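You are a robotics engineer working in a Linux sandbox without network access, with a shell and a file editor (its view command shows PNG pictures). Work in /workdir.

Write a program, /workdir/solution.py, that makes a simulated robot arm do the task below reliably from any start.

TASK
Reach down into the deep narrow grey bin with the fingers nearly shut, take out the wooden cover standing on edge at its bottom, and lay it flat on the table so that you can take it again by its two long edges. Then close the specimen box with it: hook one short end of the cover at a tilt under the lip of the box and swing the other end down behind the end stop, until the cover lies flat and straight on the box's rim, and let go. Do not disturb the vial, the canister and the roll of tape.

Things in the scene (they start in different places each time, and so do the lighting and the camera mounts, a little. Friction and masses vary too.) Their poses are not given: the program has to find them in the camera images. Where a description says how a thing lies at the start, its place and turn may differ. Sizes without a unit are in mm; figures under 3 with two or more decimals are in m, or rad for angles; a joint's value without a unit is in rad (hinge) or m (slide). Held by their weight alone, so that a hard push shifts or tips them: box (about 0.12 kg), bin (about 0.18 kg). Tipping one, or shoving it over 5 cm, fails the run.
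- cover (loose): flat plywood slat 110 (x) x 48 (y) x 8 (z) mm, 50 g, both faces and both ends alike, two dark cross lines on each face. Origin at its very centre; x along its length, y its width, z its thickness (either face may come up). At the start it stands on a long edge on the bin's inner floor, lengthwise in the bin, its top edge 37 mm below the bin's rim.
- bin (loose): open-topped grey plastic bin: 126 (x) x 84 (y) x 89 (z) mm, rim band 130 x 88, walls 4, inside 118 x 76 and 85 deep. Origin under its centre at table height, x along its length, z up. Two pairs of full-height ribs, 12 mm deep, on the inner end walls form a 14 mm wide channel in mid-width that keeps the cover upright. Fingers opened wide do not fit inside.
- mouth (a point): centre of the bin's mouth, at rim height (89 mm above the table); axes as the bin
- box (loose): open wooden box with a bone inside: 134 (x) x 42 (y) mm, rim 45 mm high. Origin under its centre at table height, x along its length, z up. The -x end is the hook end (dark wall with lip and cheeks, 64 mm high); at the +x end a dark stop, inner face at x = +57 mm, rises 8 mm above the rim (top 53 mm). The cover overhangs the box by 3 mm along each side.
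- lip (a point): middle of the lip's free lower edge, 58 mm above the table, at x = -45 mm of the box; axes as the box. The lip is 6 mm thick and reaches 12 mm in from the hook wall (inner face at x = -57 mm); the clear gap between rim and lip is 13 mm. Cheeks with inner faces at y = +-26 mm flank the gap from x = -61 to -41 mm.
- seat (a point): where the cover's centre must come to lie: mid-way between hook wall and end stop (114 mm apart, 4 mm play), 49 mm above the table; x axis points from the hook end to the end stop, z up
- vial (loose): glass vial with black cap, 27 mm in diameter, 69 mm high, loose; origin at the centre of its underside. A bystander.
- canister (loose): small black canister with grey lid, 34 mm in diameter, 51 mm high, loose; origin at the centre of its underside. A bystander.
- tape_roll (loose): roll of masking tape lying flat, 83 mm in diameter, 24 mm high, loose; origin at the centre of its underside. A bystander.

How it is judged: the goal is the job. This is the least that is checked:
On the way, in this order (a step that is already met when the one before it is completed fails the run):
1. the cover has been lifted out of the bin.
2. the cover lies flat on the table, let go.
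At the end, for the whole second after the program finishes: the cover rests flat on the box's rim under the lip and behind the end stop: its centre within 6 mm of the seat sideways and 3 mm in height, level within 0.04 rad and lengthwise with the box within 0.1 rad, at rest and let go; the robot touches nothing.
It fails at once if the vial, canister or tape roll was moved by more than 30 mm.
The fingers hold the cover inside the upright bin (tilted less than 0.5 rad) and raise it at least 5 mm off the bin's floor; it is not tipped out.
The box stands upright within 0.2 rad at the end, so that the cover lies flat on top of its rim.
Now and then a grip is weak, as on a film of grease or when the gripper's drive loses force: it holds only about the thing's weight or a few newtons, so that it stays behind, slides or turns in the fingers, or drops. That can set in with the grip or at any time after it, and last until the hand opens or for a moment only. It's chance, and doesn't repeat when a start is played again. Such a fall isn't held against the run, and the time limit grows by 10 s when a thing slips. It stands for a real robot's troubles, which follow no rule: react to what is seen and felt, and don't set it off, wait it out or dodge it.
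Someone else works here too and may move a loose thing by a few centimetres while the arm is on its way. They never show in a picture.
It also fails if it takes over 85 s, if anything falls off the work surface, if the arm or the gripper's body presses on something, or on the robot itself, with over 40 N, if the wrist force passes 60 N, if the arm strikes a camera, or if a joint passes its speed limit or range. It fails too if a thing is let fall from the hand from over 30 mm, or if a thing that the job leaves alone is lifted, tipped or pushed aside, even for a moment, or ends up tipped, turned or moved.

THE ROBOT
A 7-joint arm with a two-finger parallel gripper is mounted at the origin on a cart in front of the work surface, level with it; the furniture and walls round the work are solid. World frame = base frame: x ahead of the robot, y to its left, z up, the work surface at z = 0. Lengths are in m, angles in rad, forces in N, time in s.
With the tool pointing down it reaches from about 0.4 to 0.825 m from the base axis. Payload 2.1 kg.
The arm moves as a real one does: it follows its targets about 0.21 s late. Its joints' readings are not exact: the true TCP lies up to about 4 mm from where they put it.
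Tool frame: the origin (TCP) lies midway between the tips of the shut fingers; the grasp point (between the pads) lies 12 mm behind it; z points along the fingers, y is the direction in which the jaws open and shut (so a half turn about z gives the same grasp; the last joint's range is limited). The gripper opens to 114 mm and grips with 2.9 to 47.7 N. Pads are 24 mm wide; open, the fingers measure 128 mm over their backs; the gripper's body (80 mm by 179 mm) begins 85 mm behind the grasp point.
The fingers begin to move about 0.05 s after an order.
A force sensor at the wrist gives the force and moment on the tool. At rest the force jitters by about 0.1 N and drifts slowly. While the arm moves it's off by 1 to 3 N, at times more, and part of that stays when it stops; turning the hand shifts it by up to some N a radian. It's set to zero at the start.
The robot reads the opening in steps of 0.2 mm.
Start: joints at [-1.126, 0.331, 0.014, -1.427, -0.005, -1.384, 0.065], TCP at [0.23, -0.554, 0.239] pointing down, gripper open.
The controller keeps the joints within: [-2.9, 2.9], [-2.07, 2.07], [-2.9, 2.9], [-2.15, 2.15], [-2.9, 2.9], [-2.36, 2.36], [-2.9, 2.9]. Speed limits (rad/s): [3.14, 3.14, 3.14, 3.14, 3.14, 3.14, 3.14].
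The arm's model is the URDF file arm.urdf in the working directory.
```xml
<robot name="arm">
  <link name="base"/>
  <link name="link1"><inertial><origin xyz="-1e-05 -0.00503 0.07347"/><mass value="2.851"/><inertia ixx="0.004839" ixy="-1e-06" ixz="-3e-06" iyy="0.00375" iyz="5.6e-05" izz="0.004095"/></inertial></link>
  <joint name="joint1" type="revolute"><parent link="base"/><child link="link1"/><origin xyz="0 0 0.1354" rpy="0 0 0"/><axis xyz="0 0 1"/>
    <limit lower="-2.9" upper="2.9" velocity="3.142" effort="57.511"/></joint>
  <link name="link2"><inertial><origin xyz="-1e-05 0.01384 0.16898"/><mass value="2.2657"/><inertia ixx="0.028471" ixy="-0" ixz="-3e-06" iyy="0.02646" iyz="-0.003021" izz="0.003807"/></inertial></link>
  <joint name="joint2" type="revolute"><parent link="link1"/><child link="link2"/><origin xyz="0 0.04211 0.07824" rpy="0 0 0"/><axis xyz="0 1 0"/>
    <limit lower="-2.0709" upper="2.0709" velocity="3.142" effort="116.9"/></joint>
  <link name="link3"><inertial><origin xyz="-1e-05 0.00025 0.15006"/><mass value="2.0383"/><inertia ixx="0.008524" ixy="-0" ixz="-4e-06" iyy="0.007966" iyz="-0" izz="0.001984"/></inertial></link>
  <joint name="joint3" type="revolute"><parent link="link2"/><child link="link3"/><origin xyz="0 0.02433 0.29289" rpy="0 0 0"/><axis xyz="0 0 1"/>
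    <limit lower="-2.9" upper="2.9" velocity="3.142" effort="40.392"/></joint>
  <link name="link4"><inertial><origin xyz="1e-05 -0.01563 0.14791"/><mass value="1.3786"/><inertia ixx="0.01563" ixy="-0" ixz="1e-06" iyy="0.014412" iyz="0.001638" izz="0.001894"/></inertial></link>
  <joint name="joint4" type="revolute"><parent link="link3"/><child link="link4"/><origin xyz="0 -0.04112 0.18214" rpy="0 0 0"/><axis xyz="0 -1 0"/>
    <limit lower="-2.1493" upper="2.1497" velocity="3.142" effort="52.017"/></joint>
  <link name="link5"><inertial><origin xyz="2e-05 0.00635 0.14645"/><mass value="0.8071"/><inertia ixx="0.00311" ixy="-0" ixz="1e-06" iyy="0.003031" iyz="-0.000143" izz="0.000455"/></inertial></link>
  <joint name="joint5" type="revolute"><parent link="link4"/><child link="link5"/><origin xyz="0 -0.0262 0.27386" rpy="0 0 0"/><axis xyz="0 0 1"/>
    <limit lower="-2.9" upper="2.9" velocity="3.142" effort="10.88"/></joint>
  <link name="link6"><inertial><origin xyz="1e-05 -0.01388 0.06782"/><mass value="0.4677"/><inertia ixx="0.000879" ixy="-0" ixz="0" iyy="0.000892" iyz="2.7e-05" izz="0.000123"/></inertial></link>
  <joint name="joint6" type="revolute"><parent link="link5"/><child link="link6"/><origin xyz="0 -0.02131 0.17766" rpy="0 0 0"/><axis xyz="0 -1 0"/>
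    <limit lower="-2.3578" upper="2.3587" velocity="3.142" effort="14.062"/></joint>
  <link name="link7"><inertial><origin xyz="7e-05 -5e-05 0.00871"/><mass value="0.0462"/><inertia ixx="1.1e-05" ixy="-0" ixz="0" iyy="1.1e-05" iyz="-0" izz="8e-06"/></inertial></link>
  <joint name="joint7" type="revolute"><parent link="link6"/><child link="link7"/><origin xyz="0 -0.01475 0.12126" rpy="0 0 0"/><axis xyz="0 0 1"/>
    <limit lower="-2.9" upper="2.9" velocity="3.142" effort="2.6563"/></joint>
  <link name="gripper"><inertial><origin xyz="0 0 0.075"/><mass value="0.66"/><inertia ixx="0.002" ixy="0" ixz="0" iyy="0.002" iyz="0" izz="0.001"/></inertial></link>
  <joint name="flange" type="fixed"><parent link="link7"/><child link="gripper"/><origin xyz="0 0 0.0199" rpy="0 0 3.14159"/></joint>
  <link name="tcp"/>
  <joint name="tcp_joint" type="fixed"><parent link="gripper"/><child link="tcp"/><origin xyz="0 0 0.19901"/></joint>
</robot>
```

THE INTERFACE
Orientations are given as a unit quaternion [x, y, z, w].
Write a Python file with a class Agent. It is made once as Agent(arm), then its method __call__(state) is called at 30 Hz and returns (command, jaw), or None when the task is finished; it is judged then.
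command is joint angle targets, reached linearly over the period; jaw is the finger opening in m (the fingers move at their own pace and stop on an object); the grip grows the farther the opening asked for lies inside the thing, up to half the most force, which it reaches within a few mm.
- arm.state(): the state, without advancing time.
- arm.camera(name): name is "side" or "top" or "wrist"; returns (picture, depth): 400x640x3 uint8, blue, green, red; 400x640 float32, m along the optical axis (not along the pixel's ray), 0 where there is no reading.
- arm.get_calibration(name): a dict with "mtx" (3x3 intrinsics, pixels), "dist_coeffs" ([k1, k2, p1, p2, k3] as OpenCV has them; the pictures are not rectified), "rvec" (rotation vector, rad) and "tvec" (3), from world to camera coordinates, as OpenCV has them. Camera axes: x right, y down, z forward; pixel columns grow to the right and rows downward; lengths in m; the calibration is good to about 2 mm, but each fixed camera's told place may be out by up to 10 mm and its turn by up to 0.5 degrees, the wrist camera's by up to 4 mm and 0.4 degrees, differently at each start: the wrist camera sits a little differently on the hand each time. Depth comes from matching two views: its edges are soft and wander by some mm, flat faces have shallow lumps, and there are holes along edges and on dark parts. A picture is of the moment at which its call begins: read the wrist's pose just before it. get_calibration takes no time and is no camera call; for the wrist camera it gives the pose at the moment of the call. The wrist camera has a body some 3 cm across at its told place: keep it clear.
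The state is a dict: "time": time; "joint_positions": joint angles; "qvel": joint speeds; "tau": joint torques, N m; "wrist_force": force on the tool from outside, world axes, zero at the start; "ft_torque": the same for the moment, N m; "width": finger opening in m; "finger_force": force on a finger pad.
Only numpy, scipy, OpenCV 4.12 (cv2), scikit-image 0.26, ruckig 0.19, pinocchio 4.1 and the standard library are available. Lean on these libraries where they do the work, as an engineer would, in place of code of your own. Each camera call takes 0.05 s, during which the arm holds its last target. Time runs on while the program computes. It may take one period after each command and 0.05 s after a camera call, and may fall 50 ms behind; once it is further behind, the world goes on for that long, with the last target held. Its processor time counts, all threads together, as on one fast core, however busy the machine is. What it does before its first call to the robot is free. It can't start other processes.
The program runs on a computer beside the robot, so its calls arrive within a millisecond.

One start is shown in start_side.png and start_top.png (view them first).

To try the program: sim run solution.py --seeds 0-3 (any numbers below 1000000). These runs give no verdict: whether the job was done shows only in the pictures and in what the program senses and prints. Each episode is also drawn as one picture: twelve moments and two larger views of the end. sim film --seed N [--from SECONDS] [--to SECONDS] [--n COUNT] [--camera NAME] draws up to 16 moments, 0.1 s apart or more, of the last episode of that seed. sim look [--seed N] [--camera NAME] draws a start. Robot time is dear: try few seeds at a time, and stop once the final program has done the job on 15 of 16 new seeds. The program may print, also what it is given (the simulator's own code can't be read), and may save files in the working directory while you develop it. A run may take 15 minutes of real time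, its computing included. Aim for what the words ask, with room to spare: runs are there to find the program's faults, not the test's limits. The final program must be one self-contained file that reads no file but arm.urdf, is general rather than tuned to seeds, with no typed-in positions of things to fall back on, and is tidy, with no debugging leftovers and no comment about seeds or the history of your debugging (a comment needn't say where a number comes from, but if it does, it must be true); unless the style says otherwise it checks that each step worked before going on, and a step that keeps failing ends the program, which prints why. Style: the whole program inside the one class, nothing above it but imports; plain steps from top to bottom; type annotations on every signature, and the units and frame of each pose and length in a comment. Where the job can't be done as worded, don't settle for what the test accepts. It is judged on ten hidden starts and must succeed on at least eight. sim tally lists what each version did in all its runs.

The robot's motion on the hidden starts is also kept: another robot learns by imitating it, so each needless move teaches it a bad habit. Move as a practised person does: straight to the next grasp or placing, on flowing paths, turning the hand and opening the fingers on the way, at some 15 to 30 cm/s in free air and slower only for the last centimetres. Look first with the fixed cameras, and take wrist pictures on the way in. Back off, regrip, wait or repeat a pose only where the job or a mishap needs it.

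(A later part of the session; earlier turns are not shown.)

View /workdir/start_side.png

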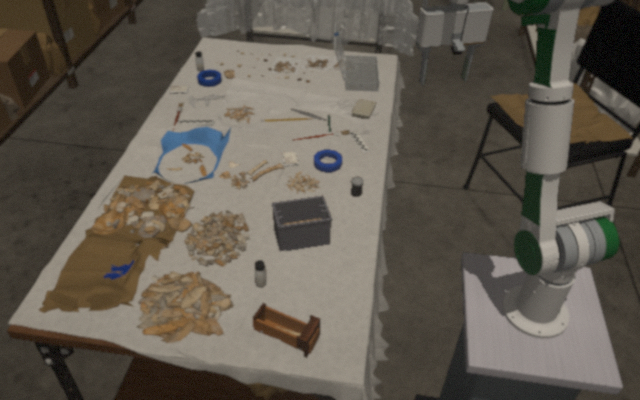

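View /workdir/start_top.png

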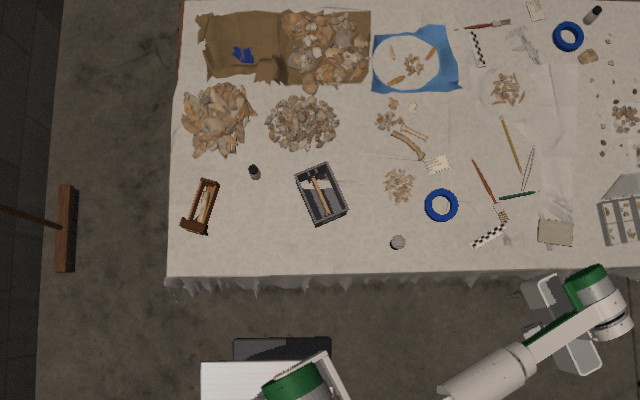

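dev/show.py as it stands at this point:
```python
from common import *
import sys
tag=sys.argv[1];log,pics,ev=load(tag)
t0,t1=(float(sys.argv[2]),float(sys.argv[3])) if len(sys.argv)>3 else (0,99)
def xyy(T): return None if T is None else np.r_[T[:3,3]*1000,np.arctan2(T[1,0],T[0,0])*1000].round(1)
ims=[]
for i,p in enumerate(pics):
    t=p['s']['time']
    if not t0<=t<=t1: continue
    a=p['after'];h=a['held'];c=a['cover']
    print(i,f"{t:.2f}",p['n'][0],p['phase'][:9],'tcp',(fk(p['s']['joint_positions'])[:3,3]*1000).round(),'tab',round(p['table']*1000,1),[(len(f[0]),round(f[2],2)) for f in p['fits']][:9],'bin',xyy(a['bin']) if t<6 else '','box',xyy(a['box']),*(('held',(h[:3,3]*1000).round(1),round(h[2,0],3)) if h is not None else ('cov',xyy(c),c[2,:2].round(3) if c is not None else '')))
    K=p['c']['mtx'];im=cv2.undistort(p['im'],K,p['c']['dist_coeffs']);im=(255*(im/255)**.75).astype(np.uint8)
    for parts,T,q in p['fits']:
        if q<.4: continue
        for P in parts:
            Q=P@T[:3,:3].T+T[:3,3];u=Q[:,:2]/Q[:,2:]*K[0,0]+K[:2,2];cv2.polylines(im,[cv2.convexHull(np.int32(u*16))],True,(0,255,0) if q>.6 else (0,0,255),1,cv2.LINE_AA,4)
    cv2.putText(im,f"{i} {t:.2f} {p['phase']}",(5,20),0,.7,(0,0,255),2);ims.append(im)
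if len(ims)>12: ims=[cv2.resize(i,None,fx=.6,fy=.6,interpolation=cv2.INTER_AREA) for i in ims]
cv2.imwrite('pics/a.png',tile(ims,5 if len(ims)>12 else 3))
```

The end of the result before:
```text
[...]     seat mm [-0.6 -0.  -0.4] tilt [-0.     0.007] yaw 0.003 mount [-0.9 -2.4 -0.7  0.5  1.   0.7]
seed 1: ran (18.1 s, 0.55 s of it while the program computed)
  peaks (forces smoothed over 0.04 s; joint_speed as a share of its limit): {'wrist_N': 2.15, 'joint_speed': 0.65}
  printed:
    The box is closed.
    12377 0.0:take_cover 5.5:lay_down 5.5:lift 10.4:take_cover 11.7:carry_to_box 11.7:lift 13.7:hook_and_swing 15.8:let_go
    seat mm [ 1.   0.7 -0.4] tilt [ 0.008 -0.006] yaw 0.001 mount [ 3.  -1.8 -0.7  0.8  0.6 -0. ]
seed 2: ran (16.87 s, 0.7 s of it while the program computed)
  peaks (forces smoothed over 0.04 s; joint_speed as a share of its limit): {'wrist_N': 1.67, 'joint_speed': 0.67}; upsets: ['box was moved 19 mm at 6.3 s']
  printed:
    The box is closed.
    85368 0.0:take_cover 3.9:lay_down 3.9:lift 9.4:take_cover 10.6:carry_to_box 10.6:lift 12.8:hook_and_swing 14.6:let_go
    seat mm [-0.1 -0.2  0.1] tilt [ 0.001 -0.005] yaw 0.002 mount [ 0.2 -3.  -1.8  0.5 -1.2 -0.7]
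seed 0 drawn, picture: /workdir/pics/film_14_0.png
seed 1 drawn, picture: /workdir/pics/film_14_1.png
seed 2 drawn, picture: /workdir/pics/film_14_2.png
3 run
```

```bash
cd /workdir; python3 dev/show.py 33801;python3 dev/show.py 12377 10 20; python3 dev/show.py 85368; sim film --seed 0 --from 7.0 --to 9.4 --n 16 --camera side; sim tally
```

View /workdir/pics/a.png

```text
0 0.00 t  tcp [ 232. -552.  234.] tab 0.0 [] bin [ 544. -208.    0.  100.] box [ 548.   124.     0.  -441.6] cov [ 544. -208.   28.  100.] [0. 1.]
1 0.91 w take_cove tcp [ 283. -496.  219.] tab 3.8 [(4, 0.72)] bin [ 544. -208.    0.  100.] box [ 548.   124.     0.  -441.6] cov [ 544. -208.   28.  100.] [0. 1.]
2 1.40 w take_cove tcp [ 350. -423.  200.] tab 2.3 [(4, 0.72)] bin [ 544. -208.    0.  100.] box [ 548.   124.     0.  -441.6] cov [ 544. -208.   28.  100.] [0. 1.]
3 1.93 w take_cove tcp [ 422. -341.  181.] tab 0.1 [(4, 0.55), (2, 0.33), (2, 0.5), (2, 1.0)] bin [ 529.  -210.    -2.2  147.9] box [ 548.   124.     0.  -441.6] cov [ 529.  -210.    25.8  147.9] [0. 1.]
4 2.48 w take_cove tcp [ 480. -274.  161.] tab -1.5 [(4, 0.75), (2, 1.0)] bin [ 529.  -210.8   -2.3  147.1] box [ 548.   124.     0.  -441.6] cov [ 529.  -210.8   25.7  147.1] [0. 1.]
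5 2.91 w take_cove tcp [ 516. -222.  142.] tab -2.1 [(4, 0.57), (2, 1.0)] bin [ 528.9 -211.3   -2.4  148.9] box [ 548.   124.     0.  -441.6] cov [ 528.9 -211.3   25.6  148.9] [0. 1.]
6 3.26 w take_cove tcp [ 530. -212.  105.] tab -2.1 [(4, 0.37), (2, 1.0)] bin [ 528.4 -211.5   -2.6  148.2] box [ 548.   124.     0.  -441.6] cov [ 528.4 -211.5   25.4  148.2] [0. 1.]
7 3.48 w take_cove tcp [ 529. -212.   76.] tab -2.0 [(4, 0.15), (2, 0.98)] bin [ 528.5 -211.5   -2.7  148.7] box [ 548.   124.     0.  -441.6] cov [ 528.5 -211.5   25.3  148.7] [0. 1.]
8 4.29 t lay_down tcp [ 529. -212.   28.] tab -2.0 [] bin [ 528.5 -211.5   -2.7  148.7] box [ 548.   124.     0.  -441.6] held [-0.1  0.   2.4] 0.0
9 5.41 w lift tcp [ 525. -207.  137.] tab -2.1 [(1, 0.97)] bin [ 528.5 -211.5   -2.7  148.7] box [ 548.   124.     0.  -441.6] held [ 3.6 -0.3  2.8] -0.001
10 5.86 w lift tcp [ 486. -148.  140.] tab -1.8 [(1, 0.96)] bin [ 528.5 -211.5   -2.7  148.7] box [ 548.   124.     0.  -441.6] held [ 4.4 -0.4  2.6] -0.015
11 6.28 w lift tcp [444. -91. 136.] tab -1.3 [(1, 0.96)] bin  box [ 548.   124.     0.  -441.6] held [ 4.4 -0.4  2.4] -0.011
12 6.62 w lift tcp [433. -72. 103.] tab -1.1 [(1, 0.98)] bin  box [ 548.   124.     0.  -441.6] held [ 4.4 -0.4  2.4] -0.01
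13 9.14 w lift tcp [439. -66.  37.] tab -1.6 [(4, 0.78), (1, 1.0), (6, 0.02), (6, 0.07), (6, 0.63)] bin  box [ 554.2  108.6   -1.5 -390.6] cov [ 439.9  -64.1    2.7 -687.8] [-0.  0.]
14 9.66 w take_cove tcp [441. -64.  37.] tab -1.8 [(4, 0.77), (1, 1.0), (6, 0.54), (6, 0.57), (6, 0.62)] bin  box [ 549.8  110.1   -1.3 -386. ] cov [ 439.9  -64.1    2.4 -687.3] [-0.  0.]
15 11.51 w lift tcp [440. -62.  79.] tab -2.0 [(1, 1.0), (6, 0.0), (6, 0.0), (6, 1.0)] bin  box [ 531.5  117.6   -1.7 -384.3] held [-0.7 -0.3 -2.4] -0.005
16 11.97 w lift tcp [469. -26.  97.] tab -2.1 [(1, 0.99), (6, 1.0)] bin  box [ 531.6  117.4   -2.  -386.2] held [-0.7 -0.4 -2.3] -0.003
17 12.32 w lift tcp [507.  43.  97.] tab -2.3 [(1, 1.0), (6, 1.0)] bin  box [ 531.9  117.2   -2.1 -386.8] held [-0.7 -0.4 -2.3] -0.006
18 12.78 w lift tcp [552. 104.  93.] tab -2.5 [(1, 1.0), (6, 1.0)] bin  box [ 532.   116.7   -2.1 -387.3] held [-0.7 -0.4 -2.3] -0.004
19 13.12 w lift tcp [555. 108.  74.] tab -2.4 [(1, 0.99)] bin  box [ 532.   116.7   -2.1 -387.3] held [-0.7 -0.4 -2.4] -0.003
20 14.11 w hook_and_ tcp [531. 117.  53.] tab -2.2 [(1, 0.97), (6, 1.0)] bin  box [ 532.2  117.    -1.5 -383.9] held [-0.8 -0.3 -2.4] -0.001
21 14.36 w hook_and_ tcp [532. 116.  52.] tab -2.2 [(1, 0.97), (6, 1.0)] bin  box [ 531.5  117.4   -1.8 -381.6] held [-0.8 -0.4 -2.5] -0.002
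22 15.91 w let_go tcp [533. 117. 100.] tab -2.5 [(1, 0.99), (6, 1.0)] bin  box [ 531.6  117.4   -1.8 -383.2] cov [ 531.   117.6   46.8 -380.5] [ 0.    -0.007]
15 10.40 w lift tcp [524.  -1.  35.] tab -2.4 [(4, 0.89), (1, 1.0)] bin  box [ 461.9 -151.5   -1.8  364. ] cov [524.6  -4.3   1.6 647.2] [0. 0.]
16 10.82 w take_cove tcp [524.  -5.  35.] tab -2.6 [(4, 0.86), (1, 1.0)] bin  box [ 461.9 -151.5   -1.8  364. ] cov [524.6  -4.3   1.3 648.2] [0. 0.]
17 12.43 w lift tcp [523.  -7.  73.] tab -3.0 [(1, 1.0), (6, 0.98)] bin  box [ 462.  -151.5   -2.   364.7] held [-0.3 -0.2 -2.5] -0.0
18 12.78 w lift tcp [514. -53.  94.] tab -3.1 [(1, 1.0), (6, 0.98)] bin  box [ 461.6 -151.4   -2.5  362.7] held [-0.3 -0.3 -2.7] -0.002
19 13.00 w lift tcp [ 498. -104.   95.] tab -3.2 [(1, 0.99), (6, 1.0)] bin  box [ 461.3 -151.    -2.6  360.1] held [-0.3 -0.3 -2.7] -0.0
20 13.35 w lift tcp [ 486. -141.   91.] tab -3.2 [(1, 1.0), (6, 1.0)] bin  box [ 461.  -150.7   -2.6  359.4] held [-0.3 -0.3 -2.7] 0.0
21 13.70 w lift tcp [ 484. -141.   71.] tab -3.1 [(1, 1.0)] bin  box [ 461.  -150.7   -2.6  359.4] held [-0.3 -0.3 -2.5] 0.004
22 14.58 w hook_and_ tcp [ 460. -152.   53.] tab -3.0 [(1, 0.95), (6, 1.0)] bin  box [ 461.1 -150.4   -2.3  361.9] held [-1.3 -0.3 -2.8] 0.007
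23 14.83 w hook_and_ tcp [ 460. -151.   50.] tab -3.0 [(1, 0.96), (6, 1.0)] bin  box [ 460.3 -150.7   -2.1  358.8] held [-1.3 -0.3 -2.6] 0.001
24 16.75 w let_go tcp [ 462. -151.  101.] tab -3.0 [(1, 1.0), (6, 1.0)] bin  box [ 460.2 -151.    -2.3  357.4] cov [ 460.9 -150.    46.3  358. ] [-0.008  0.006]
0 0.00 t  tcp [ 232. -552.  234.] tab 0.0 [] bin [ 488. -212.    0. 2800.] box [ 500.   152.     0.  -241.6] cov [ 488. -212.   28. 2800.] [0. 1.]
1 0.88 w take_cove tcp [ 278. -492.  217.] tab 4.3 [(4, 0.77)] bin [ 488. -212.    0. 2800.] box [ 500.   152.     0.  -241.6] cov [ 488. -212.   28. 2800.] [0. 1.]
2 1.12 w take_cove tcp [ 313. -445.  205.] tab 4.8 [(4, 0.9)] bin [ 488. -212.    0. 2800.] box [ 500.   152.     0.  -241.6] cov [ 488. -212.   28. 2800.] [0. 1.]
3 1.57 w take_cove tcp [ 375. -362.  183.] tab 2.7 [(4, 0.76), (2, 0.22), (2, 0.46), (2, 1.0)] bin [ 477.9 -219.3   -2.6 2759.1] box [ 500.   152.     0.  -241.6] cov [ 477.9 -219.3   25.4 2759.1] [0. 1.]
4 2.18 w take_cove tcp [ 431. -284.  164.] tab 1.6 [(4, 0.6), (2, 1.0)] bin [ 477.9 -219.1   -2.7 2762.4] box [ 500.   152.     0.  -241.6] cov [ 477.9 -219.1   25.3 2762.4] [0. 1.]
5 2.53 w take_cove tcp [ 469. -232.  146.] tab -0.5 [(4, 0.54), (2, 0.97)] bin [ 477.5 -218.7   -3.2 2765.3] box [ 500.   152.     0.  -241.6] cov [ 477.5 -218.7   24.8 2765.3] [0. 1.]
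6 2.88 w take_cove tcp [ 477. -220.  105.] tab -0.9 [(4, 0.37), (2, 0.94)] bin [ 477.5 -218.4   -2.8 2765.5] box [ 500.   152.     0.  -241.6] cov [ 477.5 -218.4   25.2 2765.5] [0. 1.]
7 3.13 w take_cove tcp [ 477. -219.   71.] tab -0.9 [(4, 0.18), (2, 0.88)] bin [ 477.6 -218.1   -2.7 2766. ] box [ 500.   152.     0.  -241.6] cov [ 477.6 -218.1   25.3 2766. ] [0. 1.]
8 3.92 t lay_down tcp [ 478. -218.   28.] tab -0.9 [] bin [ 477.6 -218.1   -2.7 2766. ] box [ 500.   152.     0.  -241.6] held [-0.2  0.   2.4] 0.0
9 5.10 w lift tcp [ 478. -207.  135.] tab -0.8 [(1, 0.96), (6, 0.04), (6, 0.08), (6, 1.0)] bin [ 477.6 -218.1   -2.7 2766. ] box [ 489.1  140.6   -0.8 -331.5] held [0.3 0.1 1.7] -0.022
10 5.78 w lift tcp [ 487. -119.  139.] tab -1.2 [(1, 0.98), (6, 0.91)] bin [ 477.6 -218.1   -2.7 2766. ] box [ 488.1  142.3   -2.1 -332. ] held [0.3 0.1 1.6] -0.021
11 6.03 w lift tcp [493. -58. 139.] tab -1.5 [(1, 0.97), (6, 0.91)] bin  box [ 487.6  142.7   -2.1 -333.8] held [0.4 0.1 1.6] -0.014
12 6.38 w lift tcp [501.  16. 138.] tab -1.5 [(1, 0.99), (6, 0.0), (6, 0.0), (6, 0.95)] bin  box [ 503.7  134.3   -2.3 -333.7] held [0.4 0.2 1.6] -0.014
13 6.82 w lift tcp [504.  44. 101.] tab -1.6 [(1, 0.92), (6, 0.95)] bin  box [ 503.6  134.4   -2.1 -335.9] held [0.5 0.2 1.1] -0.01
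14 9.37 w lift tcp [495.  35.  35.] tab -1.1 [(4, 0.91), (1, 1.0), (6, 0.99)] bin  box [ 504.3  134.3   -2.  -331.9] cov [ 502.1   31.1    2.8 -263.5] [-0.  0.]
15 9.72 w take_cove tcp [499.  31.  35.] tab -1.2 [(4, 0.93), (1, 0.99), (6, 1.0)] bin  box [ 504.5  134.4   -2.2 -330.8] cov [ 502.3   31.3    2.7 -262.5] [-0.  0.]
16 11.40 w lift tcp [503.  31.  94.] tab -1.3 [(1, 0.81), (6, 1.0)] bin  box [ 504.8  133.9   -2.3 -333.3] held [-1.  -0.1 -2.1] -0.003
17 11.75 w lift tcp [514.  74. 113.] tab -1.5 [(1, 0.78), (6, 1.0)] bin  box [ 505.1  134.    -1.9 -330.6] held [-1.  -0.2 -2.4] 0.006
18 12.10 w lift tcp [529. 121. 115.] tab -1.5 [(1, 0.8), (6, 1.0)] bin  box [ 505.1  134.    -1.9 -331.9] held [-1.  -0.1 -2.2] -0.001
19 12.45 w lift tcp [528. 126.  93.] tab -1.6 [(1, 0.79), (6, 1.0)] bin  box [ 505.3  134.3   -1.7 -332.2] held [-1.  -0.1 -2.2] 0.003
20 12.80 w lift tcp [527. 127.  69.] tab -1.5 [(1, 0.8)] bin  box [ 505.3  134.3   -1.7 -332.2] held [-1.  -0.1 -2.2] 0.0
21 13.68 w hook_and_ tcp [504. 134.  54.] tab -1.4 [(1, 0.99), (6, 1.0)] bin  box [ 505.2  134.5   -1.6 -330.5] held [-1.2 -0.2 -2.3] 0.002
22 13.93 w hook_and_ tcp [505. 134.  52.] tab -1.5 [(1, 0.98), (6, 1.0)] bin  box [ 505.3  134.6   -1.6 -329.6] held [-1.6 -0.2 -2.1] 0.001
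23 15.52 w let_go tcp [507. 134. 101.] tab -1.6 [(1, 0.99), (6, 1.0)] bin  box [ 505.5  134.    -1.6 -330.3] cov [ 505.3  133.9   47.5 -328.5] [-0.001  0.005]
picture: /workdir/pics/part_0_0.png
version 1, dev/grab.py: 8 runs, on seeds 0-7; peak wrist force 0 N, highest fall 0 mm, largest shift of a thing to be left alone 0 mm
version 2, dev/explore.py: 1 runs, on seeds 0; peak wrist force 12 N, highest fall 0 mm, largest shift of a thing to be left alone 0 mm
version 3, dev/traced.py: 2 runs, on seeds 0-1; peak wrist force 7 N, highest fall 0 mm, largest shift of a thing to be left alone 3 mm
version 4, dev/traced.py: 3 runs, on seeds 0-2; peak wrist force 2 N, highest fall 1 mm, largest shift of a thing to be left alone 3 mm
The program as it stands hasn't run.
```

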